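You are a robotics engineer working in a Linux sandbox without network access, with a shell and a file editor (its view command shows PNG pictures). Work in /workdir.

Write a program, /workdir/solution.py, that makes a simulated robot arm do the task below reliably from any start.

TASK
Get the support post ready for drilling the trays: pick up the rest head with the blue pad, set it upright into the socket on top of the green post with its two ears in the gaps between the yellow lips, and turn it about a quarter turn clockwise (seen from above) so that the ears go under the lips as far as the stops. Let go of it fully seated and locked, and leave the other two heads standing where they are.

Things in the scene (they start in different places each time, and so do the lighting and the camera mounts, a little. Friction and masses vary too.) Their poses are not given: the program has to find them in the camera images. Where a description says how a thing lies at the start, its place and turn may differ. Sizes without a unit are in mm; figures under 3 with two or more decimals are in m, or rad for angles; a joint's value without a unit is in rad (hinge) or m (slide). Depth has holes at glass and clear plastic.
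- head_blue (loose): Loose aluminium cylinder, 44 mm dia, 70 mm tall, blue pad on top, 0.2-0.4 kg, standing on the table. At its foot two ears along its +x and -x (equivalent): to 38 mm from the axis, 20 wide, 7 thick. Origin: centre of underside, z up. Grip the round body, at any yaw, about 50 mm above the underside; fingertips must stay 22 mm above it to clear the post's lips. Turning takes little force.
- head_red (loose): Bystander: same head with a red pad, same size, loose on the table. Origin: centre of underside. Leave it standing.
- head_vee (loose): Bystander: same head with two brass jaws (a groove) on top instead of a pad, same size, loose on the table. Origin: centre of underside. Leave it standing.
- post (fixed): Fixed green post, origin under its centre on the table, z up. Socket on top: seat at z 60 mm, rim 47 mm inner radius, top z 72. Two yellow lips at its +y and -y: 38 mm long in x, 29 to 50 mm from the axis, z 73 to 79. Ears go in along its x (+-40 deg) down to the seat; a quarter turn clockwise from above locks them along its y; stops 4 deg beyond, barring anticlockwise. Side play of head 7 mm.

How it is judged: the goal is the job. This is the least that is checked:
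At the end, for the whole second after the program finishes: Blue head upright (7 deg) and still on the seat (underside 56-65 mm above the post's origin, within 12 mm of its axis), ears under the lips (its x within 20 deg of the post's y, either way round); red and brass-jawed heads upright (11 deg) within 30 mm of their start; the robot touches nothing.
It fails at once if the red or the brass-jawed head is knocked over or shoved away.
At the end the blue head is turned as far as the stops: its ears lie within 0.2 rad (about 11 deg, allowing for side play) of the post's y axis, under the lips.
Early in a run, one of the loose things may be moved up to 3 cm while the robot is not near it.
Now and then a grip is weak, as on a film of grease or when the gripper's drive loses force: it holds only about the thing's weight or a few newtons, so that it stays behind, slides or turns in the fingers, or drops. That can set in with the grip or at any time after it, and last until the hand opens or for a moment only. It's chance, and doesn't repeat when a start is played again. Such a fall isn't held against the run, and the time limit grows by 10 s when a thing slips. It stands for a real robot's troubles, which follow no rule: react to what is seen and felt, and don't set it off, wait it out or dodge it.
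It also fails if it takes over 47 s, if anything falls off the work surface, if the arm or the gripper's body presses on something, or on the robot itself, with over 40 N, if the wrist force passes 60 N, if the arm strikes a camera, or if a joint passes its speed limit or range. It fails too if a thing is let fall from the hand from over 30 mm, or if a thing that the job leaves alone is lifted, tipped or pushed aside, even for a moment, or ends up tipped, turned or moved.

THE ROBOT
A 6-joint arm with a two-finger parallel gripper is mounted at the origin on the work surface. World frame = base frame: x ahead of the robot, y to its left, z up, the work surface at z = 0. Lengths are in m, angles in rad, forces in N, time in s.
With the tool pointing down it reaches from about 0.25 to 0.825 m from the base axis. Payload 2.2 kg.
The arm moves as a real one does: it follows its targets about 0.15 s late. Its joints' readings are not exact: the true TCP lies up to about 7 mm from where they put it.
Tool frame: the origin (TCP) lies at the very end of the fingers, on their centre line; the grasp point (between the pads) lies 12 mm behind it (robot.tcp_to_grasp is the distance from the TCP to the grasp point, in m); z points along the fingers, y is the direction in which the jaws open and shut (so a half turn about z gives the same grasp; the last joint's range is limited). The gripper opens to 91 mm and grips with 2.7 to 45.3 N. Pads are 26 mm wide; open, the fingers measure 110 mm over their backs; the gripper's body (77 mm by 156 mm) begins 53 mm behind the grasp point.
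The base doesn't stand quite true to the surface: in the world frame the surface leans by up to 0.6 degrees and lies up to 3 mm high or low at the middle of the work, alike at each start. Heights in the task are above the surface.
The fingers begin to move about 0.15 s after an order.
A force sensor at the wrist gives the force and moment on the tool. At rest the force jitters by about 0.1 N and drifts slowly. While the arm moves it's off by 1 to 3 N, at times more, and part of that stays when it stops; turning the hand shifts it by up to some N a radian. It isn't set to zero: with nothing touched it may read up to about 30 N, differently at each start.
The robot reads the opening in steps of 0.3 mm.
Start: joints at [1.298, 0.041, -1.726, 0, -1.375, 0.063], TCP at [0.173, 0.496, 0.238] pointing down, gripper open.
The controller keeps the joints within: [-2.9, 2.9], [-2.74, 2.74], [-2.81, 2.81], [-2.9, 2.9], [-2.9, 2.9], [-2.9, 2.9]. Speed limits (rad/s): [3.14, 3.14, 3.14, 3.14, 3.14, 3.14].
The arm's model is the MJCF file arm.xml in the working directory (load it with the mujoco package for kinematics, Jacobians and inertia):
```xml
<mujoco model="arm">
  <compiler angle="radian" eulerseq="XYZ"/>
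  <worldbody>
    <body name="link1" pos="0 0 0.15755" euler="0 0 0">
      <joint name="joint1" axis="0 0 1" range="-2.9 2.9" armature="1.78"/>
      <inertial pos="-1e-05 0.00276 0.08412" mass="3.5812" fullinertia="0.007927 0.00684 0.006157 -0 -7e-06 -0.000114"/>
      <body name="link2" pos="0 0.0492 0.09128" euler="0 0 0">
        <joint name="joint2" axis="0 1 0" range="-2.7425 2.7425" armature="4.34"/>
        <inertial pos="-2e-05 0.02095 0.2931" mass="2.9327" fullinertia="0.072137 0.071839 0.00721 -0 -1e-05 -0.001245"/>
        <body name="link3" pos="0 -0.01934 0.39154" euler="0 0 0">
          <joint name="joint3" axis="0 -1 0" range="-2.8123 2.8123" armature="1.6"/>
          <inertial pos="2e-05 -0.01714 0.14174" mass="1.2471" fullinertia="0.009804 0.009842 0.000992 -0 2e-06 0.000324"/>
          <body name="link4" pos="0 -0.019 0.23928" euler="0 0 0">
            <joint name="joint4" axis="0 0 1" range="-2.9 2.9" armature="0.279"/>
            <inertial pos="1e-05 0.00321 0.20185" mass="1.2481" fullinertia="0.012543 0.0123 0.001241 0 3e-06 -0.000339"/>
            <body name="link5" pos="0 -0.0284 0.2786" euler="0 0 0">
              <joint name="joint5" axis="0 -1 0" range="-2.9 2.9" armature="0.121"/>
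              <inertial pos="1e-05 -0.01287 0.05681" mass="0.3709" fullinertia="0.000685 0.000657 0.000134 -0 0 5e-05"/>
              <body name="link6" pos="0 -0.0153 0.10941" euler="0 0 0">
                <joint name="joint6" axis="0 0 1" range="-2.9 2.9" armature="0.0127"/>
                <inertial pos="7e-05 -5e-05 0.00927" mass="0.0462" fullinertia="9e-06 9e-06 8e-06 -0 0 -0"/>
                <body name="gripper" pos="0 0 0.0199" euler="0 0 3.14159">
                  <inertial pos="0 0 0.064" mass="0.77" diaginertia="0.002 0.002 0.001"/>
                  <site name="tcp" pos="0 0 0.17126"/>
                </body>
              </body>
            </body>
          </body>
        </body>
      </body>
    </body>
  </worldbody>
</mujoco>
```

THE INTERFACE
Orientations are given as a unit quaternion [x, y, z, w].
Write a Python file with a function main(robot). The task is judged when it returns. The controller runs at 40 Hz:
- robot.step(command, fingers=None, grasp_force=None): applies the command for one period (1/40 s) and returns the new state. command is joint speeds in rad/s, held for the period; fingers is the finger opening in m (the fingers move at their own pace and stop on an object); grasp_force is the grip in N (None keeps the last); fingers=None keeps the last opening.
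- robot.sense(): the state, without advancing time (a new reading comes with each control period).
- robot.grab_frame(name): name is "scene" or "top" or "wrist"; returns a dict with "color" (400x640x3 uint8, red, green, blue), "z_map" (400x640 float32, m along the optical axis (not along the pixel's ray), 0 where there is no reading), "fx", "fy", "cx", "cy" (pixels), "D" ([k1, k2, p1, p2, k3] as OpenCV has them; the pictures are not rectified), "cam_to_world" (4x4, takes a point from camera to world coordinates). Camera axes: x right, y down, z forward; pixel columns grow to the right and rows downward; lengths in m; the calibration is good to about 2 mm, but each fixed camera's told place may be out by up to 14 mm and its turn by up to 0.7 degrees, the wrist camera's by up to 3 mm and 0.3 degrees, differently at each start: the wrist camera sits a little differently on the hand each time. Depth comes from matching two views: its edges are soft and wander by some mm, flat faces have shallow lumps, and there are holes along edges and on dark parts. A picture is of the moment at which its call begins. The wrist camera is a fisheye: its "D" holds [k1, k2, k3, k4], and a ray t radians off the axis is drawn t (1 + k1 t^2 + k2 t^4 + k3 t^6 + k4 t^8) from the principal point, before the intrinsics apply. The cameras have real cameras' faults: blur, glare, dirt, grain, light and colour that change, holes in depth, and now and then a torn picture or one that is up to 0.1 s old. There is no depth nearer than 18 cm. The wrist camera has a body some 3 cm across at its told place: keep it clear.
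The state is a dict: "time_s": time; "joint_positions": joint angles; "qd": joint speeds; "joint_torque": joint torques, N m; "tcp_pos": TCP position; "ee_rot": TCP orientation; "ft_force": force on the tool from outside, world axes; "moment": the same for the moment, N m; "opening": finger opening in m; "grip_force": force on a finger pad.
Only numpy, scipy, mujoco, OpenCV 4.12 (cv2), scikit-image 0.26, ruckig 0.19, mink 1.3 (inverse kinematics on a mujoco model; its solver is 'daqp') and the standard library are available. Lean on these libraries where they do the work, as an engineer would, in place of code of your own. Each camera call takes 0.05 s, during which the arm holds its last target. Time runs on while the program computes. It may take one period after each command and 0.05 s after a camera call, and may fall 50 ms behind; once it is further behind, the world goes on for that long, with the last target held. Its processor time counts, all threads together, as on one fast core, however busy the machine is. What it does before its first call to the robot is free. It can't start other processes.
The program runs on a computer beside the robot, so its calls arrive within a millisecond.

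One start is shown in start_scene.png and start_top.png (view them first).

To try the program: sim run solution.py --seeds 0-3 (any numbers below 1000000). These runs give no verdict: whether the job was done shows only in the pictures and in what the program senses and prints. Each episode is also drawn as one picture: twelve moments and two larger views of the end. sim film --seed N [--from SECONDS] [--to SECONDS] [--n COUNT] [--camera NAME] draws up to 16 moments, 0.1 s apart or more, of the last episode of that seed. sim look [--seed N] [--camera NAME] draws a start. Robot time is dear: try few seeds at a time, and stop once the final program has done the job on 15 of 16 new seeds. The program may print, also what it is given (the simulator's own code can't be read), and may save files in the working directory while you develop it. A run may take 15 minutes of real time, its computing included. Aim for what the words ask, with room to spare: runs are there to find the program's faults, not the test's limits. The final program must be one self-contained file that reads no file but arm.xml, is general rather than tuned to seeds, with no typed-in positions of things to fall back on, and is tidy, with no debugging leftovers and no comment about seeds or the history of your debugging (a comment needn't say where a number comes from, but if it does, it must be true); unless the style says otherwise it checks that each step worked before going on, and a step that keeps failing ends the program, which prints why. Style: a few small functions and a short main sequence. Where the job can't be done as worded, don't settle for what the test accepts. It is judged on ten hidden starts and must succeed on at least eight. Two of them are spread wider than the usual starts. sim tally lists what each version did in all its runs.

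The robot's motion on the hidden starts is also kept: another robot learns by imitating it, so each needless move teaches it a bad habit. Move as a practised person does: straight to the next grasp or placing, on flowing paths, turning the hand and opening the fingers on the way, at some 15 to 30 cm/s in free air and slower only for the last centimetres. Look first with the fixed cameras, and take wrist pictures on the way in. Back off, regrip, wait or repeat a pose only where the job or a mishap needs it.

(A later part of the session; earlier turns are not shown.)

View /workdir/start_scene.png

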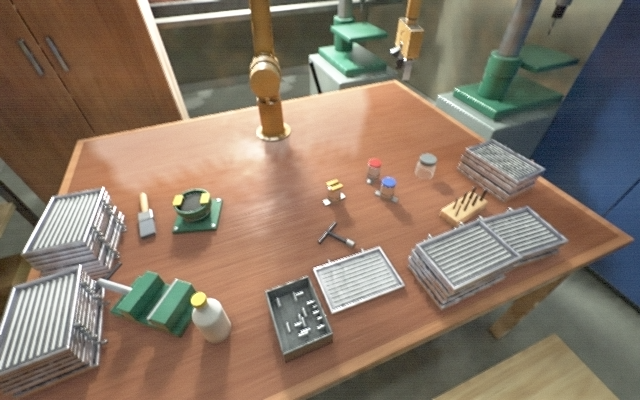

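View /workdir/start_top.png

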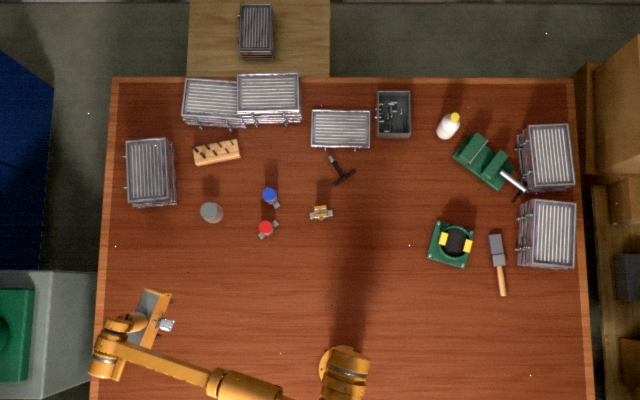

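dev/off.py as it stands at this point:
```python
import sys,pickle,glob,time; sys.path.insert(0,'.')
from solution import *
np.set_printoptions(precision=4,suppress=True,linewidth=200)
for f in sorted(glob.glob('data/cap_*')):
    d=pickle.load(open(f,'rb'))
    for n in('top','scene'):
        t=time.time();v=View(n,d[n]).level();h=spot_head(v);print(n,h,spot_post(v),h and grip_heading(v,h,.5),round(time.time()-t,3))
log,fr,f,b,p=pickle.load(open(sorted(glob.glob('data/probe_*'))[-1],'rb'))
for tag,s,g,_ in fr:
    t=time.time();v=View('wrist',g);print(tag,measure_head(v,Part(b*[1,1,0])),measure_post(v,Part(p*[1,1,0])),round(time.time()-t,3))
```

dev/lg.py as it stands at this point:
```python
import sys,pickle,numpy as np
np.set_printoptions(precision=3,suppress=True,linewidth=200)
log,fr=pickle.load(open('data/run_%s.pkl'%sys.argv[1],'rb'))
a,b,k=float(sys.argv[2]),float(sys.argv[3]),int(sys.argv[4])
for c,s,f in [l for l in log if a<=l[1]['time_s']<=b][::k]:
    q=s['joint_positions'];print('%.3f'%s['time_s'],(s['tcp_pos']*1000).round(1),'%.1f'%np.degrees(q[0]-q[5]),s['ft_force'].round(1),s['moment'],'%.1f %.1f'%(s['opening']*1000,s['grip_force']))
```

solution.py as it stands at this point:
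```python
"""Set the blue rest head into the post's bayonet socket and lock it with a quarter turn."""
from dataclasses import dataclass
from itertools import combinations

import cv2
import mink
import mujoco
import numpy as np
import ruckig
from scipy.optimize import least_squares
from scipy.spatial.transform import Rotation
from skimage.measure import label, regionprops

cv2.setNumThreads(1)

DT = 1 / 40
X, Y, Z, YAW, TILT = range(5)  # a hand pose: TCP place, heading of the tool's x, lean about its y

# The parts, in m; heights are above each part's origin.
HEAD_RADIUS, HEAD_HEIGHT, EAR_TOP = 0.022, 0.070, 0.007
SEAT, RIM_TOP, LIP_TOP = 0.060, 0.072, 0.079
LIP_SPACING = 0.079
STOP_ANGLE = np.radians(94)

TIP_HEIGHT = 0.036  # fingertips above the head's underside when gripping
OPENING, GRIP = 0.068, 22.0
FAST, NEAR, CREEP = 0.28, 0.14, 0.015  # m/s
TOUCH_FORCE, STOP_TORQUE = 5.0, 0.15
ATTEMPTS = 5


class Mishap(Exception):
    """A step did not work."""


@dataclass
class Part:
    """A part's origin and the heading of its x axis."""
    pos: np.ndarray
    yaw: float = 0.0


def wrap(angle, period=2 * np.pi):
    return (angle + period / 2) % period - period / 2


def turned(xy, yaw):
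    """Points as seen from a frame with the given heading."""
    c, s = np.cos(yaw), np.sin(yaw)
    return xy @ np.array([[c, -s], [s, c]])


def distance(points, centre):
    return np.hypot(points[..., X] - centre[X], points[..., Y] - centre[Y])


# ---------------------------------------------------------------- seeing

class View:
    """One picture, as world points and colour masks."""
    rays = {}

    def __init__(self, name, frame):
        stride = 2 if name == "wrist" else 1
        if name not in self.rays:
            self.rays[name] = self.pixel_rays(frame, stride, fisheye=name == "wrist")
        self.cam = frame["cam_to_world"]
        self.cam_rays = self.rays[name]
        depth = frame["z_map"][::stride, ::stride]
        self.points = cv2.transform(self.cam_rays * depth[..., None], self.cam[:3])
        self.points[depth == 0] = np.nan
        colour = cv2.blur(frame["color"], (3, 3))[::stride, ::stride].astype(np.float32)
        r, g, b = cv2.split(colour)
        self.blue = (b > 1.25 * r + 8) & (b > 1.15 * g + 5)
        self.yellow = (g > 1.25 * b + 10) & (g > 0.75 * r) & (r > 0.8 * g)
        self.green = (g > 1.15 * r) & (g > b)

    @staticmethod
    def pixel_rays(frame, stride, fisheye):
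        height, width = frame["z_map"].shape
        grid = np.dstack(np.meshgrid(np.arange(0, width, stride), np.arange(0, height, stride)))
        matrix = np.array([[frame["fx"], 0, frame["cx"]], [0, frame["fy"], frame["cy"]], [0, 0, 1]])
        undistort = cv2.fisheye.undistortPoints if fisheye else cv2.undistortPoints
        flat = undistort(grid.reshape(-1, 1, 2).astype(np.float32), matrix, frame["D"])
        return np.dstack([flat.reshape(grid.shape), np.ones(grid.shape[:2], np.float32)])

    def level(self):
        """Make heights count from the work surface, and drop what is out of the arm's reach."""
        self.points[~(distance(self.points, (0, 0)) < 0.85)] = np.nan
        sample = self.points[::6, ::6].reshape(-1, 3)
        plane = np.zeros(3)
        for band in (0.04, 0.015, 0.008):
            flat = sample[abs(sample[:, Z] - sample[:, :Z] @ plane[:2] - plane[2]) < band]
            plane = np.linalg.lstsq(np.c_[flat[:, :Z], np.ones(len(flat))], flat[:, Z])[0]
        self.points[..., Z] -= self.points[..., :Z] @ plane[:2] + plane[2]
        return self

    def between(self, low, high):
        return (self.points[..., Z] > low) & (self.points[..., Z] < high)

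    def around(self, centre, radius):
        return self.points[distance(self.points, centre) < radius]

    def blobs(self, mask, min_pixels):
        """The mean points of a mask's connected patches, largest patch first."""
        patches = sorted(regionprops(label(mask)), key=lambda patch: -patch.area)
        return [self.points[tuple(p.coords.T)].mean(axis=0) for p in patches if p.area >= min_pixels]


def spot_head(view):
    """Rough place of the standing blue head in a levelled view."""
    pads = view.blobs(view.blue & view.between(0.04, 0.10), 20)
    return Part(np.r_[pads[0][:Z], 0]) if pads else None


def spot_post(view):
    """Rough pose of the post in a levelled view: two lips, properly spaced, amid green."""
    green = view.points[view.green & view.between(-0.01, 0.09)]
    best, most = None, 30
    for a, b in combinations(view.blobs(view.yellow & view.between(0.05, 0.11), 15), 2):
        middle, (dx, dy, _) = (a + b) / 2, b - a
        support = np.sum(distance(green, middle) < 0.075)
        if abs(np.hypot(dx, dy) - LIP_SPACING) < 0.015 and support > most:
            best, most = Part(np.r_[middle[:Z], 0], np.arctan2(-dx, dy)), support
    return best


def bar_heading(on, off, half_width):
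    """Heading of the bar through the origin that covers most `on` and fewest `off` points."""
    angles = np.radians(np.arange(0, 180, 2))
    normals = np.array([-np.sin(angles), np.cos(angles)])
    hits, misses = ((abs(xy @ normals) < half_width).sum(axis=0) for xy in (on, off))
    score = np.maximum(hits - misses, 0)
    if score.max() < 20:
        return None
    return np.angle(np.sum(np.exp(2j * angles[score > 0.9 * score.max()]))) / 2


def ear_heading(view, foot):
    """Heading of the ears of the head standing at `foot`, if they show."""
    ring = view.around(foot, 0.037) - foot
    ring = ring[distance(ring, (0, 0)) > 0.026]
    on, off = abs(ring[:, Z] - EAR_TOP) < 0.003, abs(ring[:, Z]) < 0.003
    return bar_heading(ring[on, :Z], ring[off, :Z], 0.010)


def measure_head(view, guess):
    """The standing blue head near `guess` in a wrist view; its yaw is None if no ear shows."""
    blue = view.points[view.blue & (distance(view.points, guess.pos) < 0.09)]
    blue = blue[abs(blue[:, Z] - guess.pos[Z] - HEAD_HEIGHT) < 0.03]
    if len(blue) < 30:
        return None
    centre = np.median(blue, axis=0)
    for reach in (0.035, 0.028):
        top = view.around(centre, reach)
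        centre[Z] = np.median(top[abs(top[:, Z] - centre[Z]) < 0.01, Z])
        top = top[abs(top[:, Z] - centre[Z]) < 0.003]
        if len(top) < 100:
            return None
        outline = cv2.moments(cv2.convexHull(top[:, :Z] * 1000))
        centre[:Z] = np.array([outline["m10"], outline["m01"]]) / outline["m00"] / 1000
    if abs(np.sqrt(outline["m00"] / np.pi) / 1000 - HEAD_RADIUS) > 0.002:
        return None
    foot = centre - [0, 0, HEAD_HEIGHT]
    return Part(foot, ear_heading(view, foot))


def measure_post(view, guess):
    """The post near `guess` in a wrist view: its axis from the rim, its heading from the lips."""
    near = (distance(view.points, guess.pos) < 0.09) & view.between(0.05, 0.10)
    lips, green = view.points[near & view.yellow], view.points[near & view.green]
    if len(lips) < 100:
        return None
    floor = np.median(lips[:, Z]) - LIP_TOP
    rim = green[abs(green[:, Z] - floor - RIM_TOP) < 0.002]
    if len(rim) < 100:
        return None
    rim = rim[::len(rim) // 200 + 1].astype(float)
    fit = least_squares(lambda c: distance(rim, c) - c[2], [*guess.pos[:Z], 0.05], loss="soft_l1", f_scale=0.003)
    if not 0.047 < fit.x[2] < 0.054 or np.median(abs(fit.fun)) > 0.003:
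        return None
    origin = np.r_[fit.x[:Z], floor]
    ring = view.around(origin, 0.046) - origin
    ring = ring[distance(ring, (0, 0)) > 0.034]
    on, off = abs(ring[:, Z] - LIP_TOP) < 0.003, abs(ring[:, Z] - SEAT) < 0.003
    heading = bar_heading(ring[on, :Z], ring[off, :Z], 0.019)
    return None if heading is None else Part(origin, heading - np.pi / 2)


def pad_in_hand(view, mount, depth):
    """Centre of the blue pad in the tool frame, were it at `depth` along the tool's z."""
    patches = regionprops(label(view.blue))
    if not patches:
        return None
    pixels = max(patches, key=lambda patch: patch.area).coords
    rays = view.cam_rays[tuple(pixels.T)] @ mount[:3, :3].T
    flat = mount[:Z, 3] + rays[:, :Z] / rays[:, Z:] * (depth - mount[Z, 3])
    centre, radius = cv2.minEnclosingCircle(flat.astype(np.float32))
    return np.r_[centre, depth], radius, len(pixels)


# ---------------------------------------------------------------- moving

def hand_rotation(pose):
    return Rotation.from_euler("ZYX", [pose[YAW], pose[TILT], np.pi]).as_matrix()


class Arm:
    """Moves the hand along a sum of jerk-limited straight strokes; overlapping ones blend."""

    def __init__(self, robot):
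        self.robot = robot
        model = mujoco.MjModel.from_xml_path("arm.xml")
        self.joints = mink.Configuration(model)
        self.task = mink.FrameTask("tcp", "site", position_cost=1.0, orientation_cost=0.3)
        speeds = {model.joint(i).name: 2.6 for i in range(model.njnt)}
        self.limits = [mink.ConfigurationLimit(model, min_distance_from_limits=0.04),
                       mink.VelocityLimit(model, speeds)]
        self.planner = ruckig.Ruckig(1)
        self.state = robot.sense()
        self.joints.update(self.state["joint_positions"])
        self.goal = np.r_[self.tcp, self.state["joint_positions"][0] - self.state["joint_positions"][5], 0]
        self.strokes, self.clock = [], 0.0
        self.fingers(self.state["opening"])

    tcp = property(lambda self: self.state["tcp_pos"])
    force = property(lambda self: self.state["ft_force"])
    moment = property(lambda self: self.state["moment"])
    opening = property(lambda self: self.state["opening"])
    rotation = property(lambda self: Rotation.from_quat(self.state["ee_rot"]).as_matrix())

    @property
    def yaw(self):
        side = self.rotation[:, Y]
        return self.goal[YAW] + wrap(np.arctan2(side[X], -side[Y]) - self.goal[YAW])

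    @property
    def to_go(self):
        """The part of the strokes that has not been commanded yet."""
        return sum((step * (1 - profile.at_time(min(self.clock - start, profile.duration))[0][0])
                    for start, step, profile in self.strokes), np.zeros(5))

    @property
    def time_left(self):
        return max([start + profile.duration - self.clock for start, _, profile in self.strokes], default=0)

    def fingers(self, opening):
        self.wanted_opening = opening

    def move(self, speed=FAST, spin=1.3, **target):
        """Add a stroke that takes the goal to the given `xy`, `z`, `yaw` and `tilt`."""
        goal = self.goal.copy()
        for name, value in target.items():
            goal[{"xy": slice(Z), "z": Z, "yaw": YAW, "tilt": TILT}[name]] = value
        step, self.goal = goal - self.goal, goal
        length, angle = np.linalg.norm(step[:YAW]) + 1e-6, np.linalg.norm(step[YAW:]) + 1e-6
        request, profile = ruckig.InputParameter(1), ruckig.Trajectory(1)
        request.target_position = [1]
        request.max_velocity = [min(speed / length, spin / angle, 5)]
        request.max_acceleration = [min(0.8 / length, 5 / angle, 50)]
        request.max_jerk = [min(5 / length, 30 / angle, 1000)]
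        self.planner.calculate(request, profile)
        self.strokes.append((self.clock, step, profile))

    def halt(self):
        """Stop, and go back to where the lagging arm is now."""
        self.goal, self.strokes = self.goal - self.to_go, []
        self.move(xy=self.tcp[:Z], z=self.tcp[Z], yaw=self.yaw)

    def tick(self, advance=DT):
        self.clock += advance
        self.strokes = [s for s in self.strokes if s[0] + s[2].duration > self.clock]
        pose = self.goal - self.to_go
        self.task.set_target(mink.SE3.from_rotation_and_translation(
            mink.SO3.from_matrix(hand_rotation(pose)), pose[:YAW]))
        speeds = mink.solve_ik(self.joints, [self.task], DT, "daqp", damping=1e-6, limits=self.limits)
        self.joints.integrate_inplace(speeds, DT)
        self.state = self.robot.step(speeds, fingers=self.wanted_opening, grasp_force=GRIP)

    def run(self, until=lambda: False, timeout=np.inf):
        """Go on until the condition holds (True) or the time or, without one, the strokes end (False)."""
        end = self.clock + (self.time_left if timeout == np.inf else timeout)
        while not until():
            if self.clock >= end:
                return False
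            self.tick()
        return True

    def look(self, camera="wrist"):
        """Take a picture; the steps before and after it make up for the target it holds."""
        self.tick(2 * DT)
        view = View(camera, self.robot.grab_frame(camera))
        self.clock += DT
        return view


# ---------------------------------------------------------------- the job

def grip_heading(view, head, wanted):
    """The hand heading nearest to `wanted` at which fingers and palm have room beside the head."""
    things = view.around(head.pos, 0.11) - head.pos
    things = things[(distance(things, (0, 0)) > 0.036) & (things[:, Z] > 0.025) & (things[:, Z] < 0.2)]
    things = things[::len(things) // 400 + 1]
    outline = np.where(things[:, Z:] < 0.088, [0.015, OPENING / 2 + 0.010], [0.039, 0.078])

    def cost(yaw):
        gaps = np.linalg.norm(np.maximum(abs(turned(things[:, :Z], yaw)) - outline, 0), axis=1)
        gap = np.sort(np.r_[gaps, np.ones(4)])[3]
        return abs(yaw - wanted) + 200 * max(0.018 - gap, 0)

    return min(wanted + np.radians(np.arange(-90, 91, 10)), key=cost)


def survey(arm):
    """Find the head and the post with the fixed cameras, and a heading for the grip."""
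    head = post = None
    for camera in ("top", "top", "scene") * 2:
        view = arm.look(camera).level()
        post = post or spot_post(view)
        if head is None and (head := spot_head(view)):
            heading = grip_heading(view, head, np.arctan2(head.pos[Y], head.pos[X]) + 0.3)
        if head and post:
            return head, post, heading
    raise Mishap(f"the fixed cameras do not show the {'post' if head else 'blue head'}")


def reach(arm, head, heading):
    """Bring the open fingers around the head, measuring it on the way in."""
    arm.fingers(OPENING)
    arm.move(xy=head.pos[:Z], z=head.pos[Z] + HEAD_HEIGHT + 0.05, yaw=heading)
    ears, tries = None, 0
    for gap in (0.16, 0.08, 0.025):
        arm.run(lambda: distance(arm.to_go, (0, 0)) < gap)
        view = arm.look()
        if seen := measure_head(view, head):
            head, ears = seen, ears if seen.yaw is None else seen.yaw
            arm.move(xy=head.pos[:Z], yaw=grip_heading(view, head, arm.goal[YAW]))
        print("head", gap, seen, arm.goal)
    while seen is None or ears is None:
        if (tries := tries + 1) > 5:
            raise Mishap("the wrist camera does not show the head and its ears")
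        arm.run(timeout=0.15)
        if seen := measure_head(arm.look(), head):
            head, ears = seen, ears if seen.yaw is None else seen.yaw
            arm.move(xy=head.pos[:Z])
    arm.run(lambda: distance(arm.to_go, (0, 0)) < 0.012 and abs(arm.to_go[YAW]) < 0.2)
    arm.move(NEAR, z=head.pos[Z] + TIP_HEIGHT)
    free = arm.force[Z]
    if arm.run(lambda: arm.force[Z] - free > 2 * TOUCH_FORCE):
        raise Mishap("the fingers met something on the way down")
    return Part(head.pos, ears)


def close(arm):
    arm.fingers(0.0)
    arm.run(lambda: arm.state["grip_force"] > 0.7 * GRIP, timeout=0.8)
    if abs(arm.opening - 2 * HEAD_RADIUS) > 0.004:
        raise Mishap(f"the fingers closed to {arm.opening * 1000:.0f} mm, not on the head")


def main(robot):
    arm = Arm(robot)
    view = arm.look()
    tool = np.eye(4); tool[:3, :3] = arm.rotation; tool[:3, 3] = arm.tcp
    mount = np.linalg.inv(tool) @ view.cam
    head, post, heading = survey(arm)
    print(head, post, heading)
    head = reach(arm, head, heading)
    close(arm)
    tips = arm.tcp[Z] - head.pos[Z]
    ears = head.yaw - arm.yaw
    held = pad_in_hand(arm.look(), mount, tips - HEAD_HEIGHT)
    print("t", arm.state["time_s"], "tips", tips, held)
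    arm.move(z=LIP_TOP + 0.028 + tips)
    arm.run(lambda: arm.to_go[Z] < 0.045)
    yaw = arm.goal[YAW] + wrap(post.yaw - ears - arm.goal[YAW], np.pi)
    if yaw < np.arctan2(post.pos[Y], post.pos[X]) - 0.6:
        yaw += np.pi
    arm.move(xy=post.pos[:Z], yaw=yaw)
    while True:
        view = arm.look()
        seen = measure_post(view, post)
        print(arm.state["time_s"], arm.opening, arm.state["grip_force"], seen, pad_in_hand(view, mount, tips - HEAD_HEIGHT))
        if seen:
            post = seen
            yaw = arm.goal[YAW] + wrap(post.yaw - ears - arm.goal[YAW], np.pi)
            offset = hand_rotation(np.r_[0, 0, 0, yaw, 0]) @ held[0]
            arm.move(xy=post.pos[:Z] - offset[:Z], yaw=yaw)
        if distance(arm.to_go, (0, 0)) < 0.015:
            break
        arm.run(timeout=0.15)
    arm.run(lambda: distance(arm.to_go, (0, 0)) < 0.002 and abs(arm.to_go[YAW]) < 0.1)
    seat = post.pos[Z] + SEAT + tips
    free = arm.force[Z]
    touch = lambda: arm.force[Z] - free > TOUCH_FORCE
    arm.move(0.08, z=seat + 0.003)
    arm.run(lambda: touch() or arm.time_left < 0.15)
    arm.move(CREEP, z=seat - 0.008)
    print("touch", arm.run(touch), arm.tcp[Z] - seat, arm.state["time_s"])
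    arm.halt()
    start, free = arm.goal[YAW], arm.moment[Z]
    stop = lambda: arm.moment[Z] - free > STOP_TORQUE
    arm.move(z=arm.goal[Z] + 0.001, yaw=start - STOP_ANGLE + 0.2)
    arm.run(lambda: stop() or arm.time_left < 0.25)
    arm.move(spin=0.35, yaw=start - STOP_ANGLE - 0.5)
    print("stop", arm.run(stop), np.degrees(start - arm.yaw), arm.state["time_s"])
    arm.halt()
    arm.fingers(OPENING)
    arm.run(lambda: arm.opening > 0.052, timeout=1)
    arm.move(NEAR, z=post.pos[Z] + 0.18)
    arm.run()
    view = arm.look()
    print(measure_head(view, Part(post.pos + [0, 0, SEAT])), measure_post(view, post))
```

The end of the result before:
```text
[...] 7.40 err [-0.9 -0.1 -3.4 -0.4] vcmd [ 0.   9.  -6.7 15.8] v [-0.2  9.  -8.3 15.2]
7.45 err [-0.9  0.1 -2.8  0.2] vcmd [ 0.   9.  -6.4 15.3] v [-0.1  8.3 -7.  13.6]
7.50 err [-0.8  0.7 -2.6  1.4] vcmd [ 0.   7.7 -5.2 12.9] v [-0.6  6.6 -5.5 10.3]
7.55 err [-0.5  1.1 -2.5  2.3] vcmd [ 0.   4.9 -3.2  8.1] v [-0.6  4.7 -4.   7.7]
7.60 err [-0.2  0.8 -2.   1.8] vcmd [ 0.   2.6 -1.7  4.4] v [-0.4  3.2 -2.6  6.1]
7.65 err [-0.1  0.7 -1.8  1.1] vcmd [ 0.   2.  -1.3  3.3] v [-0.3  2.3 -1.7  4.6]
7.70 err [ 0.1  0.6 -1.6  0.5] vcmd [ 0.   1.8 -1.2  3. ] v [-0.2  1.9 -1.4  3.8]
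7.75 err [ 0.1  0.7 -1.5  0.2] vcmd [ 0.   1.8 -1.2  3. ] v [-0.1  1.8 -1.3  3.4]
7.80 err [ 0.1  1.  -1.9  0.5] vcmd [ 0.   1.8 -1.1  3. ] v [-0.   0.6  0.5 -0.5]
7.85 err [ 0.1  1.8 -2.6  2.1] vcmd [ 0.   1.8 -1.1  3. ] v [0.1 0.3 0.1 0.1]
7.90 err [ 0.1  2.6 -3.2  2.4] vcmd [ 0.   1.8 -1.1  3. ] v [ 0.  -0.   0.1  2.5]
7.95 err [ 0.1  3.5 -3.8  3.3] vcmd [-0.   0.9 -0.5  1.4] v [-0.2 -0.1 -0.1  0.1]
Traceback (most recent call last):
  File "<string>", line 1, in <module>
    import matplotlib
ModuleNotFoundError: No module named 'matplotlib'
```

```bash
cd /workdir; cat > solution.py <<'E'
"""Set the blue rest head into the post's bayonet socket and lock it with a quarter turn."""
from dataclasses import dataclass

import cv2
import mink
import mujoco
import numpy as np
import ruckig
from scipy import ndimage
from scipy.optimize import least_squares
from scipy.spatial.transform import Rotation

cv2.setNumThreads(1)

DT = 1 / 40
X, Y, Z, YAW, TILT = range(5)  # a hand pose: TCP place, heading of the tool's x, lean about its y
AXIS = (0, 0)

# The parts, in m; heights are above each part's origin.
HEAD_RADIUS, HEAD_HEIGHT, EAR_TOP = 0.022, 0.070, 0.007
SEAT, RIM_TOP, LIP_TOP = 0.060, 0.072, 0.079
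RIM_RADIUS = 0.050  # middle of the rim's top face
STOP_ANGLE = np.radians(94)

TIP_HEIGHT = 0.035  # fingertips above the head's underside when gripping
LOOK_HEIGHT = 0.12  # fingertips above its underside when the wrist camera has depth on its pad
CARRY_HEIGHT = 0.11  # its underside above the table when carried
OPENING, GRIP = 0.068, 25.0
FAST, NEAR, CREEP = 0.28, 0.15, 0.015  # m/s
TOUCH_FORCE, STOP_TORQUE = 6.0, 0.16
ATTEMPTS = 5


class Mishap(Exception):
    """A step did not work."""


@dataclass
class Part:
    """A part's origin and the heading of its x axis, if known."""
    pos: np.ndarray
    yaw: float | None = None


def wrap(angle, period=2 * np.pi):
    return (angle + period / 2) % period - period / 2


def turned(xy, yaw):
    """Points as seen from a frame with the given heading."""
    c, s = np.cos(yaw), np.sin(yaw)
    return xy @ np.array([[c, -s], [s, c]])


def distance(points, centre=AXIS):
    """Distance in plan view."""
    return np.hypot(points[..., X] - centre[X], points[..., Y] - centre[Y])


def bearing(point):
    return np.arctan2(point[Y], point[X])


def thinned(points, count):
    return points[::len(points) // count + 1]


# ---------------------------------------------------------------- seeing

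class View:
    """One picture as world points (NaN where there is no depth) with their colours."""
    rays = {}

    def __init__(self, name, frame):
        stride = 2 if name == "wrist" else 1
        if name not in self.rays:
            self.rays[name] = self.pixel_rays(frame, stride, fisheye=name == "wrist")
        self.camera = frame["cam_to_world"]
        depth = frame["z_map"][::stride, ::stride]
        self.points = cv2.transform(self.rays[name] * depth[..., None], self.camera[:3])
        self.points[depth == 0] = np.nan
        self.red, green, blue = cv2.split(frame["color"][::stride, ::stride].astype(np.float32))
        self.blueness = cv2.blur(blue, (5, 5)) - cv2.blur(np.maximum(self.red, green), (5, 5))
        if name != "wrist":
            self.level()

    @staticmethod
    def pixel_rays(frame, stride, fisheye):
        height, width = frame["z_map"].shape
        grid = np.dstack(np.meshgrid(np.arange(0, width, stride), np.arange(0, height, stride)))
        matrix = np.array([[frame["fx"], 0, frame["cx"]], [0, frame["fy"], frame["cy"]], [0, 0, 1]])
        undistort = cv2.fisheye.undistortPoints if fisheye else cv2.undistortPoints
        flat = undistort(grid.reshape(-1, 1, 2).astype(np.float32), matrix, frame["D"])
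        return np.dstack([flat.reshape(grid.shape), np.ones(grid.shape[:2], np.float32)])

    def level(self):
        """Make heights count from the work surface, and drop what is out of the arm's reach."""
        sample = self.points[::6, ::6].reshape(-1, 3)
        plane = np.zeros(3)
        for band in (0.04, 0.015, 0.008):
            flat = sample[abs(sample[:, Z] - sample[:, :Z] @ plane[:2] - plane[2]) < band]
            plane = np.linalg.lstsq(np.c_[flat[:, :Z], np.ones(len(flat))], flat[:, Z])[0]
        self.points[..., Z] -= self.points[..., :Z] @ plane[:2] + plane[2]
        self.points[abs(distance(self.points) - 0.54) > 0.31] = np.nan

    def between(self, low, high):
        return (self.points[..., Z] > low) & (self.points[..., Z] < high)

    def ring(self, centre, inner, outer):
        """Mask of the points within a range of distances from a vertical axis."""
        radius = distance(self.points, centre)
        return (radius >= inner) & (radius < outer)

    def bluest(self, mask, count):
        """The masked pixels of the bluest patch, and how blue they are."""
        score = np.where(mask, self.blueness, -255)
        peak = self.points[np.unravel_index(score.argmax(), score.shape)]
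        patch = mask & self.ring(peak, 0, 2 * HEAD_RADIUS)
        if patch.sum() < count:
            return patch, -255
        least = np.sort(score[patch])[-count]
        return patch & (score >= least), least


def outline(points):
    """Centre of the points' convex hull in plan view, and the radius of a disc of its area."""
    hull = cv2.moments(cv2.convexHull(np.float32(points[:, :Z] * 1000)))
    area = max(hull["m00"], 1e-6)
    return np.array([hull["m10"], hull["m01"]]) / area / 1000, np.sqrt(area / np.pi) / 1000


def bar_heading(xy, weight, half_width):
    """Heading of the bar through the origin that covers the most weight; None if that is little."""
    angles = np.radians(np.arange(0, 180, 2))
    score = weight @ (abs(xy @ np.array([-np.sin(angles), np.cos(angles)])) < half_width)
    if score.max() < 15:
        return None
    return np.angle(np.sum(np.exp(2j * angles[score > 0.9 * score.max()]))) / 2


def raised_heading(view, origin, radii, top, ground, half_width):
    """Heading of two opposite tabs at height `top` over `ground`, looked for in a ring."""
    ring = view.points[view.ring(origin, *radii)] - origin
    weight = 1.0 * (abs(ring[:, Z] - top) < 0.003) - (abs(ring[:, Z] - ground) < 0.003)
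    return bar_heading(ring[:, :Z], weight, half_width)


def fit_circle(points, guess, radius, search):
    """Centre of a circle of known radius among clutter, and the points that lie on it."""
    points = thinned(points, 250).astype(float)
    steps = np.arange(-search, search + 0.001, 0.004)
    grid = np.dstack(np.meshgrid(steps, steps)).reshape(-1, 2) + guess[:Z]
    votes = (abs(distance(points[:, None, :Z] - grid) - radius) < 0.004).sum(axis=0)
    fit = least_squares(lambda c: distance(points, c) - radius, grid[votes.argmax()], loss="cauchy", f_scale=0.003)
    return fit.x, points[abs(fit.fun) < 0.004]


def spot_head(view):
    """Rough place of the blue head in a fixed camera's view, and how blue its pad looks."""
    pad, blueness = view.bluest(view.between(0.04, 0.095), 40)
    return (Part(np.r_[view.points[pad].mean(axis=0)[:Z], 0]) if blueness > 8 else None), blueness


def spot_post(view):
    """Rough pose of the post in a fixed camera's view: a disc of its size, with two bright lips."""
    patches, _ = ndimage.label(view.between(0.045, 0.10))
    for index, box in enumerate(ndimage.find_objects(patches), 1):
        points = view.points[box][patches[box] == index]
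        if len(points) < 200:
            continue
        centre, radius = outline(points)
        if abs(radius - RIM_RADIUS - 0.003) < 0.009 and np.percentile(distance(points, centre), 98) < 1.2 * radius:
            ring = view.ring(centre, 0.030, 0.050) & view.between(0.045, 0.10)
            lips = bar_heading(view.points[ring][:, :Z] - centre, view.red[ring] - view.red[ring].mean(), 0.019)
            if lips is not None:
                return Part(np.r_[centre, 0], lips - np.pi / 2)
    return None


def measure_head(view, guess, search=0.09):
    """The blue head, if a wrist view shows it standing near `guess`."""
    pad, blueness = view.bluest(view.ring(guess, 0, search) & view.between(0.055, 0.17), 60)
    if blueness < 3:
        return None
    seed = np.median(view.points[pad], axis=0)
    patches, _ = ndimage.label(view.between(seed[Z] - 0.004, seed[Z] + 0.004))
    top = view.points[patches == np.bincount(patches[pad], minlength=2)[1:].argmax() + 1]
    if len(top) < 100:
        return None
    centre, radius = outline(top)
    if abs(radius - HEAD_RADIUS) > 0.002 or np.percentile(distance(top, centre), 99) > radius + 0.002:
        return None
    foot = np.r_[centre, np.median(top[:, Z]) - HEAD_HEIGHT]
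    return Part(foot, raised_heading(view, foot, (0.025, 0.037), EAR_TOP, 0, 0.010))


def measure_post(view, guess):
    """The post near `guess` in a wrist view: its axis from the rim, its heading from the lips."""
    near = view.points[view.ring(guess, 0, 0.09) & view.between(0.045, 0.095)]
    floors = np.arange(-0.012, 0.012, 0.001)
    faces = [(abs(near[:, Z:] - floors - height) < 0.0015).sum(axis=0) for height in (SEAT, RIM_TOP, LIP_TOP)]
    floor = floors[np.prod(faces, axis=0).argmax()]
    rim = near[abs(near[:, Z] - floor - RIM_TOP) < 0.002]
    if len(rim) < 100:
        return None
    centre, rim = fit_circle(rim, guess, RIM_RADIUS, 0.04)
    if len(np.unique(np.round(bearing((rim[:, :Z] - centre).T) / 0.25))) < 9:
        return None
    origin = np.r_[centre, np.median(rim[:, Z]) - RIM_TOP]
    lips = raised_heading(view, origin, (0.034, 0.046), LIP_TOP, SEAT, 0.019)
    return None if lips is None else Part(origin, lips - np.pi / 2)


def measure_foot(view, mount):
    """Centre of the lifted head's underside in the tool frame, from the side that faces the camera."""
    to_tool = mount @ np.linalg.inv(view.camera)
    points = cv2.transform(view.points, to_tool[:3])
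    side = points[(distance(points) < HEAD_RADIUS + 0.008) & (points[..., Z] < HEAD_HEIGHT + 0.005)]
    side = side[side[:, Z].argsort()]
    side = np.split(side, np.flatnonzero(np.diff(side[:, Z]) > 0.005) + 1)[0]
    if len(side) < 40:
        return None
    clear_of_ears = side[side[:, Z] < side[-1, Z] - EAR_TOP - 0.003]
    if len(clear_of_ears) < 25:
        return None
    centre, arc = fit_circle(clear_of_ears, np.zeros(2), HEAD_RADIUS, 0.008)
    return np.r_[centre, np.percentile(side[:, Z], 99)] if len(arc) > 20 else None


def grip_heading(view, head, wanted):
    """The hand heading nearest to `wanted` at which fingers and palm have room beside the head."""
    things = view.points[view.ring(head.pos, 0.036, 0.11) & view.between(head.pos[Z] + 0.025, 0.2)]
    things = thinned(things, 400) - head.pos
    hand = np.where(things[:, Z:] < TIP_HEIGHT + 0.055, [0.015, OPENING / 2 + 0.010], [0.039, 0.078])

    def cost(yaw):
        gaps = distance(np.maximum(abs(turned(things[:, :Z], yaw)) - hand, 0))
        gap = np.sort(np.r_[gaps, np.ones(4)])[3]
        return abs(yaw - wanted) + 200 * max(0.015 - gap, 0)

    return min(wanted + np.radians(np.arange(-90, 91, 10)), key=cost)


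# ---------------------------------------------------------------- moving

def hand_rotation(yaw, tilt=0.0):
    return Rotation.from_euler("ZYX", [yaw, tilt, np.pi]).as_matrix()


class Arm:
    """Moves the hand along a sum of jerk-limited straight strokes; overlapping ones blend."""

    def __init__(self, robot):
        self.robot = robot
        model = mujoco.MjModel.from_xml_path("arm.xml")
        self.joints = mink.Configuration(model)
        self.task = mink.FrameTask("tcp", "site", position_cost=1.0, orientation_cost=0.3)
        self.limits = [mink.ConfigurationLimit(model, min_distance_from_limits=0.04),
                       mink.VelocityLimit(model, {model.joint(i).name: 2.6 for i in range(model.njnt)})]
        self.planner = ruckig.Ruckig(1)
        self.state = robot.sense()
        self.joints.update(self.state["joint_positions"])
        self.goal = np.r_[self.tcp, bearing(self.rotation[:, X]), 0]
        self.strokes, self.clock = [], 0.0
        self.fingers = self.opening
        tool = np.block([[self.rotation, self.tcp[:, None]], [np.eye(4)[3]]])
        self.mount = np.linalg.inv(tool) @ self.look().camera

    tcp = property(lambda self: self.state["tcp_pos"])
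    opening = property(lambda self: self.state["opening"])
    rotation = property(lambda self: Rotation.from_quat(self.state["ee_rot"]).as_matrix())
    holding = property(lambda self: abs(self.opening - 2 * HEAD_RADIUS) < 0.004)
    firm = property(lambda self: self.holding and self.state["grip_force"] > 0.75 * GRIP)

    @property
    def yaw(self):
        return self.goal[YAW] + wrap(bearing(self.rotation[:, Y]) + np.pi / 2 - self.goal[YAW])

    @property
    def to_go(self):
        """The part of the strokes that has not been commanded yet."""
        return sum((step * (1 - profile.at_time(min(self.clock - start, profile.duration))[0][0])
                    for start, step, profile in self.strokes), np.zeros(5))

    @property
    def time_left(self):
        return max([start + profile.duration - self.clock for start, _, profile in self.strokes], default=0)

    def feeler(self, reading, limit):
        """A test of whether the upward force or the moment about the vertical has since risen by `limit`."""
        free = self.state[reading][Z]
        return lambda: self.state[reading][Z] - free > limit

    def move(self, speed=FAST, spin=1.3, **target):
        """Add a stroke that takes the goal to the given `xy`, `z`, `yaw` and `tilt`."""
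        goal = self.goal.copy()
        for name, value in target.items():
            goal[{"xy": slice(Z), "z": Z, "yaw": YAW, "tilt": TILT}[name]] = value
        step, self.goal = goal - self.goal, goal
        length, angle = np.linalg.norm(step[:YAW]) + 1e-6, np.linalg.norm(step[YAW:]) + 1e-6
        request, profile = ruckig.InputParameter(1), ruckig.Trajectory(1)
        request.target_position = [1]
        request.max_velocity = [min(speed / length, spin / angle, 5)]
        request.max_acceleration = [min(0.8 / length, 5 / angle, 50)]
        request.max_jerk = [min(5 / length, 30 / angle, 1000)]
        self.planner.calculate(request, profile)
        self.strokes.append((self.clock, step, profile))

    def stop(self):
        self.goal, self.strokes = self.goal - self.to_go, []

    def tick(self, advance=DT):
        self.clock += advance
        self.strokes = [s for s in self.strokes if s[0] + s[2].duration > self.clock]
        pose = self.goal - self.to_go
        self.task.set_target(mink.SE3.from_rotation_and_translation(
            mink.SO3.from_matrix(hand_rotation(*pose[YAW:])), pose[:YAW]))
        speeds = mink.solve_ik(self.joints, [self.task], DT, "daqp", damping=1e-6, limits=self.limits)
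        self.joints.integrate_inplace(speeds, DT)
        self.state = self.robot.step(speeds, fingers=self.fingers, grasp_force=GRIP)

    def run(self, until=lambda: False, timeout=None):
        """Go on until the condition holds (True) or the timeout, by default the strokes' end, comes (False)."""
        end = self.clock + (self.time_left if timeout is None else timeout)
        while not until():
            if self.clock >= end:
                return False
            self.tick()
        return True

    def look(self, camera="wrist"):
        """Take a picture; the steps before and after it make up for the time the target is held."""
        self.tick(2 * DT)
        view = View(camera, self.robot.grab_frame(camera))
        self.clock += DT
        return view


# ---------------------------------------------------------------- the job

def survey(arm):
    """Find the head and the post with the fixed cameras, and start the hand towards the head."""
    head, post, best = None, None, 0
    for count, camera in enumerate(("top", "scene") * 3):
        view = arm.look(camera)
        post = post or spot_post(view)
        seen, blueness = spot_head(view)
        if seen and blueness > best:
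            head, best, heading = seen, blueness, grip_heading(view, seen, bearing(seen.pos) + 0.3)
        if head and post and (best > 30 or count > 0):
            return head, post, heading
    raise Mishap(f"the fixed cameras do not show the {'post' if head else 'blue head'}")


def approach(arm, head, heading):
    """Bring the open hand above the head, measuring it on the way in."""
    arm.fingers = OPENING
    arm.move(xy=head.pos[:Z], z=head.pos[Z] + LOOK_HEIGHT, yaw=heading)
    for gap in (0.14, 0.06, 0.015) + (0.008,) * 8:
        arm.run(lambda: distance(arm.to_go) < gap)
        view = arm.look()
        seen = measure_head(view, head.pos)
        print("  head", round(arm.state["time_s"], 2), seen)
        if seen:
            head = Part(seen.pos, head.yaw if seen.yaw is None else seen.yaw)
            arm.move(xy=head.pos[:Z], yaw=grip_heading(view, head, arm.goal[YAW]))
            if head.yaw is not None and distance(arm.to_go) < 0.012 and abs(arm.to_go[YAW]) < 0.3:
                return head
        arm.run(timeout=0.05)
    raise Mishap("the wrist camera does not show the head standing with its ears in sight")


def grasp(arm, head):
    """Go down around the head and close the fingers."""
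    arm.move(NEAR, z=head.pos[Z] + TIP_HEIGHT)
    if arm.run(arm.feeler("ft_force", 2 * TOUCH_FORCE), arm.time_left - 0.1):
        raise Mishap("the fingers met something on the way down")
    arm.fingers = 0.0
    if not arm.run(lambda: arm.firm, timeout=1.0):
        raise Mishap("the fingers got no firm hold of the head")


def lift(arm):
    """Raise the head until it may start sideways; return its underside's place in the tool frame."""
    foot = np.array([0, 0, TIP_HEIGHT])
    arm.move(z=max(CARRY_HEIGHT + TIP_HEIGHT, arm.goal[Z] + 0.03))
    slipped = arm.run(lambda: not arm.firm, arm.time_left - 0.3)
    if slipped:
        raise Mishap("the grip gave way while lifting")
    return foot


def carry(arm, post, ears):
    """Bring the head above the socket, ears over the gaps, measuring post and head on the way."""
    foot, measured = np.array([0, 0, TIP_HEIGHT]), False
    # The last joint needs room for the turn and the search for the stops.
    roomy = bearing(post.pos) + 0.9
    yaw = roomy + wrap(post.yaw - ears - roomy, np.pi)
    arm.move(xy=post.pos[:Z], yaw=yaw)
    for _ in range(25):
        if arm.run(lambda: not arm.holding, timeout=0.15):
            raise Mishap("the head dropped out of the hand")
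        view = arm.look()
        if (held := measure_foot(view, arm.mount)) is not None:
            foot = held
        if seen := measure_post(view, post.pos):
            post.pos, post.yaw, measured = seen.pos, seen.yaw, True
        print("  carry", round(arm.state["time_s"], 2), round(arm.state["grip_force"]), held, seen)
        yaw += wrap(post.yaw - ears - yaw, np.pi)
        arm.move(xy=post.pos[:Z] - (hand_rotation(yaw) @ foot)[:Z], yaw=yaw,
                 z=max(arm.goal[Z], CARRY_HEIGHT - 0.005 + foot[Z]))
        if measured and distance(arm.to_go) < 0.012 and abs(arm.to_go[YAW]) < 0.25:
            return foot
    raise Mishap("the wrist camera does not show the post")


def lower(arm, z):
    """Lower the head until it is felt to stand, the TCP being expected at `z`; return how much higher it is."""
    touching = arm.feeler("ft_force", TOUCH_FORCE)
    arm.move(0.08, z=min(z + 0.003, arm.goal[Z]))
    arm.run(lambda: touching() or not arm.holding, arm.time_left - 0.15)
    arm.move(CREEP, z=z - 0.004)
    touched = arm.run(lambda: touching() or not arm.holding)
    arm.stop()
    print("  lower", round(arm.state["time_s"], 2), touched, arm.tcp - [*arm.goal[:Z], z])
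    if not arm.holding:
        raise Mishap("the head dropped out of the hand")
    arm.move(z=arm.tcp[Z] + 0.001 * touched)
    return arm.tcp[Z] - z


def turn(arm, angle):
    """Turn clockwise until the stops, expected after `angle`, are felt; return whether they were."""
    end = arm.goal[YAW] - angle
    blocked = arm.feeler("moment", STOP_TORQUE)
    arm.move(yaw=min(end + 0.22, arm.goal[YAW]))
    arm.run(blocked, arm.time_left - 0.25)
    arm.move(spin=0.35, yaw=end - 0.35)
    felt = arm.run(blocked)
    arm.stop()
    arm.move(yaw=arm.yaw)
    print("  turn", round(arm.state["time_s"], 2), felt, np.degrees(arm.yaw - end))
    return felt and arm.yaw - end < 0.3


def release(arm, z):
    """Open the fingers and rise to height `z`."""
    arm.fingers = OPENING
    arm.run(lambda: arm.opening > 2 * HEAD_RADIUS + 0.004, timeout=1.0)
    arm.move(NEAR, z=z)
    arm.run()


def in_socket(head, post):
    return distance(head.pos, post.pos) < 0.012 and abs(head.pos[Z] - post.pos[Z] - SEAT) < 0.005


def turn_left(ears, post):
    """The clockwise turn that takes ears at this heading to the stops."""
    return wrap(ears - post.yaw + STOP_ANGLE - 1.2, np.pi) + 1.2


def confirm(arm, post, stopped):
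    """Check from above that the head stands on the seat with its ears at the stops."""
    for _ in range(4):
        if head := measure_head(arm.look(), post.pos):
            break
    print("  confirm", head, head and head.pos - post.pos, head and head.yaw and np.degrees(turn_left(head.yaw, post)))
    if head and not in_socket(head, post):
        raise Mishap("the head is not on the seat")
    if head and head.yaw is not None:
        if turn_left(head.yaw, post) > (0.3 if stopped else 0.1):
            raise Mishap("the ears are short of the stops")
    elif not stopped:
        raise Mishap("the stops were neither felt nor seen to be reached")


def put_down(arm, place):
    """Stand the held head on the table at `place`."""
    if distance(arm.goal, place) > 0.02:
        arm.move(NEAR, z=CARRY_HEIGHT + TIP_HEIGHT + 0.02)
        arm.run(timeout=arm.time_left - 0.2)
        arm.move(xy=place[:Z])
        arm.run(timeout=arm.time_left - 0.2)
    lower(arm, place[Z] + TIP_HEIGHT)


def recover(arm, home):
    """After a mishap: free the hand, and find the head again."""
    arm.stop()
    if arm.holding and arm.fingers == 0:
        try:
            put_down(arm, home)
        except Mishap as mishap:
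            print(mishap)
    release(arm, max(arm.goal[Z], LOOK_HEIGHT))
    for z in (arm.goal[Z], 0.2, 0.26):
        arm.move(z=max(z, arm.goal[Z]))
        arm.run()
        if head := measure_head(arm.look(), arm.tcp, search=0.3):
            return head
    raise Mishap("the head is not to be seen standing anywhere near")


def fit_head(arm, head, post):
    """From above the head to letting go of it, locked."""
    grasp(arm, head)
    ears = head.yaw - arm.yaw
    if not in_socket(head, post):
        lift(arm)
        foot = carry(arm, post, ears)
        arm.run(lambda: distance(arm.to_go) < 0.004)
        if lower(arm, post.pos[Z] + SEAT + foot[Z]) > 0.007:
            raise Mishap("the head met something above the seat")
    stopped = turn(arm, turn_left(arm.goal[YAW] + ears, post))
    release(arm, post.pos[Z] + SEAT + LOOK_HEIGHT)
    confirm(arm, post, stopped)


def main(robot):
    arm = Arm(robot)
    try:
        head, post, heading = survey(arm)
        home = head.pos
        for _ in range(ATTEMPTS):
            try:
                head = approach(arm, head, heading)
                home = head.pos if head.pos[Z] < 0.02 else home
                fit_head(arm, head, post)
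                print("The blue head is seated and locked.")
                return
            except Mishap as mishap:
                print(f"{arm.state['time_s']:.1f} s: {mishap}")
                head = recover(arm, home)
                heading = bearing(head.pos) + 0.8 if in_socket(head, post) else arm.goal[YAW]
        print(f"Gave up after {ATTEMPTS} attempts.")
    except Mishap as mishap:
        print(f"Gave up: {mishap}.")
E
cat > dev/off.py <<'E'
import sys,pickle,glob,time; sys.path.insert(0,'.')
from solution import *
np.set_printoptions(precision=4,suppress=True,linewidth=200)
for f in sorted(glob.glob('data/cap_*')):
    d=pickle.load(open(f,'rb'))
    for n in('top','scene'):
        t=time.time();v=View(n,d[n]);print(n,spot_head(v),spot_post(v),round(time.time()-t,3))
mount=np.array([[ 0.0005,-0.9567,-0.2909,0.0792],[1,0.0002,0.0009,-0.0054],[-0.0008,-0.2909,0.9567,-0.1522],[0,0,0,1]])
for r,h,p in(('22716838',[.5756,.1379],[.4851,-.2333]),('22720443',[.5358,.0657],[.5767,-.2294])):
  log,fr=pickle.load(open('data/run_%s.pkl'%r,'rb'))
  for i,(n,s,g) in enumerate(fr):
    if n!='wrist':continue
    t=time.time();v=View('wrist',g);print(i,measure_head(v,np.array(h if s['time_s']<9 else p)),measure_post(v,np.array(p)),measure_foot(v,mount),round(time.time()-t,3))
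log,fr,f,b,p=pickle.load(open(sorted(glob.glob('data/probe_*'))[-1],'rb'))
v=View('wrist',fr[17][2]);P=measure_post(v,p);q=v.points[v.ring(P.pos,.03,.07)]-P.pos;print(np.percentile(distance(q[abs(q[:,2]-.072)<.002]),[2,10,50,90,98]))
E
python dev/off.py
```

```text
top (Part(pos=array([0.6637, 0.1174, 0.    ], dtype=float32), yaw=None), np.float32(71.439995)) Part(pos=array([ 0.4366, -0.3526,  0.    ]), yaw=np.float64(-0.4886921905584123)) 2.856
scene (Part(pos=array([0.6467, 0.1209, 0.    ], dtype=float32), yaw=None), np.float32(69.08)) Part(pos=array([ 0.4184, -0.3455,  0.    ]), yaw=np.float64(-0.43633231299858233)) 1.375
top (Part(pos=array([0.5512, 0.1305, 0.    ], dtype=float32), yaw=None), np.float32(89.16)) Part(pos=array([ 0.4385, -0.2857,  0.    ]), yaw=np.float64(-3.0368728984701336)) 0.044
scene (Part(pos=array([0.5544, 0.1431, 0.    ], dtype=float32), yaw=None), np.float32(62.64)) Part(pos=array([ 0.4412, -0.271 ,  0.    ]), yaw=np.float64(-2.9845130209103035)) 0.089
top (Part(pos=array([0.5859, 0.1365, 0.    ], dtype=float32), yaw=None), np.float32(18.800003)) Part(pos=array([ 0.4869, -0.2347,  0.    ]), yaw=np.float64(-0.593411945678072)) 0.035
scene (Part(pos=array([0.5733, 0.1382, 0.    ], dtype=float32), yaw=None), np.float32(68.03999)) Part(pos=array([ 0.4746, -0.2337,  0.    ]), yaw=np.float64(-0.6669827397759651)) 0.033
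top (Part(pos=array([0.5359, 0.0654, 0.    ], dtype=float32), yaw=None), np.float32(106.16)) Part(pos=array([ 0.5792, -0.2307,  0.    ]), yaw=np.float64(-2.600540585471551)) 0.594
scene (Part(pos=array([0.5521, 0.041 , 0.    ], dtype=float32), yaw=None), np.float32(68.84)) Part(pos=array([ 0.595 , -0.2537,  0.    ]), yaw=np.float64(-2.6179938779914944)) 0.041
top (Part(pos=array([ 0.4363, -0.0392,  0.    ], dtype=float32), yaw=None), np.float32(65.240005)) Part(pos=array([ 0.5914, -0.1508,  0.    ]), yaw=np.float64(-0.5235987755982987)) 0.676
scene (Part(pos=array([ 0.4448, -0.0414,  0.    ], dtype=float32), yaw=None), np.float32(37.520004)) Part(pos=array([ 0.5967, -0.1532,  0.    ]), yaw=np.float64(-0.4886921905584123)) 0.043
top (Part(pos=array([0.5487, 0.2393, 0.    ], dtype=float32), yaw=None), np.float32(109.32)) Part(pos=array([ 0.5708, -0.2547,  0.    ]), yaw=np.float64(-0.27925268031909267)) 0.462
scene (Part(pos=array([0.5541, 0.2333, 0.    ], dtype=float32), yaw=None), np.float32(24.320007)) Part(pos=array([ 0.5784, -0.2556,  0.    ]), yaw=np.float64(-0.22689280275926293)) 0.054
0 None None None 0.348
4 Part(pos=array([0.579 , 0.1373, 0.0051]), yaw=np.float64(-0.017453292519943393)) None None 0.012
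5 Part(pos=array([0.5792, 0.137 , 0.0054]), yaw=np.float64(-0.03490658503988672)) None None 0.011
6 Part(pos=array([0.5791, 0.137 , 0.0053]), yaw=np.float64(-0.03490658503988672)) None None 0.01
7 Part(pos=array([0.5794, 0.1367, 0.0055]), yaw=np.float64(-0.03490658503988672)) None [ 0.0005 -0.0021  0.0719] 0.027
8 Part(pos=array([0.5795, 0.1368, 0.0055]), yaw=np.float64(-0.03490658503988672)) None [0.0017 0.0021 0.0724] 0.025
9 None None [-0.0006  0.001   0.0375] 0.011
10 None None [-0.0005  0.0011  0.0344] 0.011
11 None None [-0.0004  0.001   0.0347] 0.011
12 None None [-0.0004  0.0011  0.034 ] 0.011
13 None None [0.0005 0.0026 0.0348] 0.014
14 None Part(pos=array([ 0.4798, -0.2355,  0.0015]), yaw=np.float64(-0.7504915783575616)) [0.0007 0.0032 0.0465] 0.018
15 None Part(pos=array([ 0.4796, -0.2358,  0.0014]), yaw=np.float64(-0.6283185307179586)) [-0.0005  0.0011  0.035 ] 0.02
16 None Part(pos=array([ 0.4795, -0.2358,  0.0014]), yaw=np.float64(-0.593411945678072)) [0.0008 0.0028 0.0433] 0.022
17 None Part(pos=array([ 0.4789, -0.2358,  0.001 ]), yaw=np.float64(-0.593411945678072)) [0.0007 0.0034 0.0692] 0.02
18 Part(pos=array([ 0.4838, -0.2331,  0.0615]), yaw=np.float64(1.0122909661567112)) Part(pos=array([ 0.479 , -0.2349,  0.0012]), yaw=np.float64(-0.6108652381980153)) [-0.0063  0.0062  0.0732] 0.039
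0 None None None 0.008
2 Part(pos=array([0.5458, 0.043 , 0.0047]), yaw=np.float64(-0.20943951023931953)) None None 0.01
3 Part(pos=array([0.5467, 0.0428, 0.0045]), yaw=np.float64(-0.20943951023931953)) None None 0.009
4 Part(pos=array([0.5703, 0.0328, 0.0044]), yaw=np.float64(-0.22689280275926282)) None None 0.009
5 None None [-0.0001 -0.002   0.038 ] 0.01
6 None None [ 0.0028 -0.002   0.0681] 0.009
7 None None [-0.003  -0.0029  0.0735] 0.012
8 Part(pos=array([0.5682, 0.0331, 0.0044]), yaw=np.float64(-0.2792526803190928)) None [-0.004  -0.0025  0.0736] 0.016
9 Part(pos=array([0.5679, 0.033 , 0.0042]), yaw=np.float64(-0.26179938779914946)) Part(pos=array([ 0.587 , -0.2515,  0.0021]), yaw=np.float64(-2.6354471705114375)) None 0.018
10 Part(pos=array([0.5677, 0.0322, 0.0038]), yaw=np.float64(-0.2792526803190928)) Part(pos=array([ 0.5863, -0.2518,  0.0021]), yaw=np.float64(-2.6179938779914944)) None 0.019
11 Part(pos=array([0.567 , 0.0319, 0.0034]), yaw=np.float64(-0.24434609527920617)) Part(pos=array([ 0.5861, -0.2526,  0.0019]), yaw=np.float64(-2.6179938779914944)) None 0.019
12 None Part(pos=array([ 0.5891, -0.2544,  0.002 ]), yaw=np.float64(-2.600540585471551)) None 0.016
[0.0353 0.0471 0.0492 0.0515 0.0522]
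```

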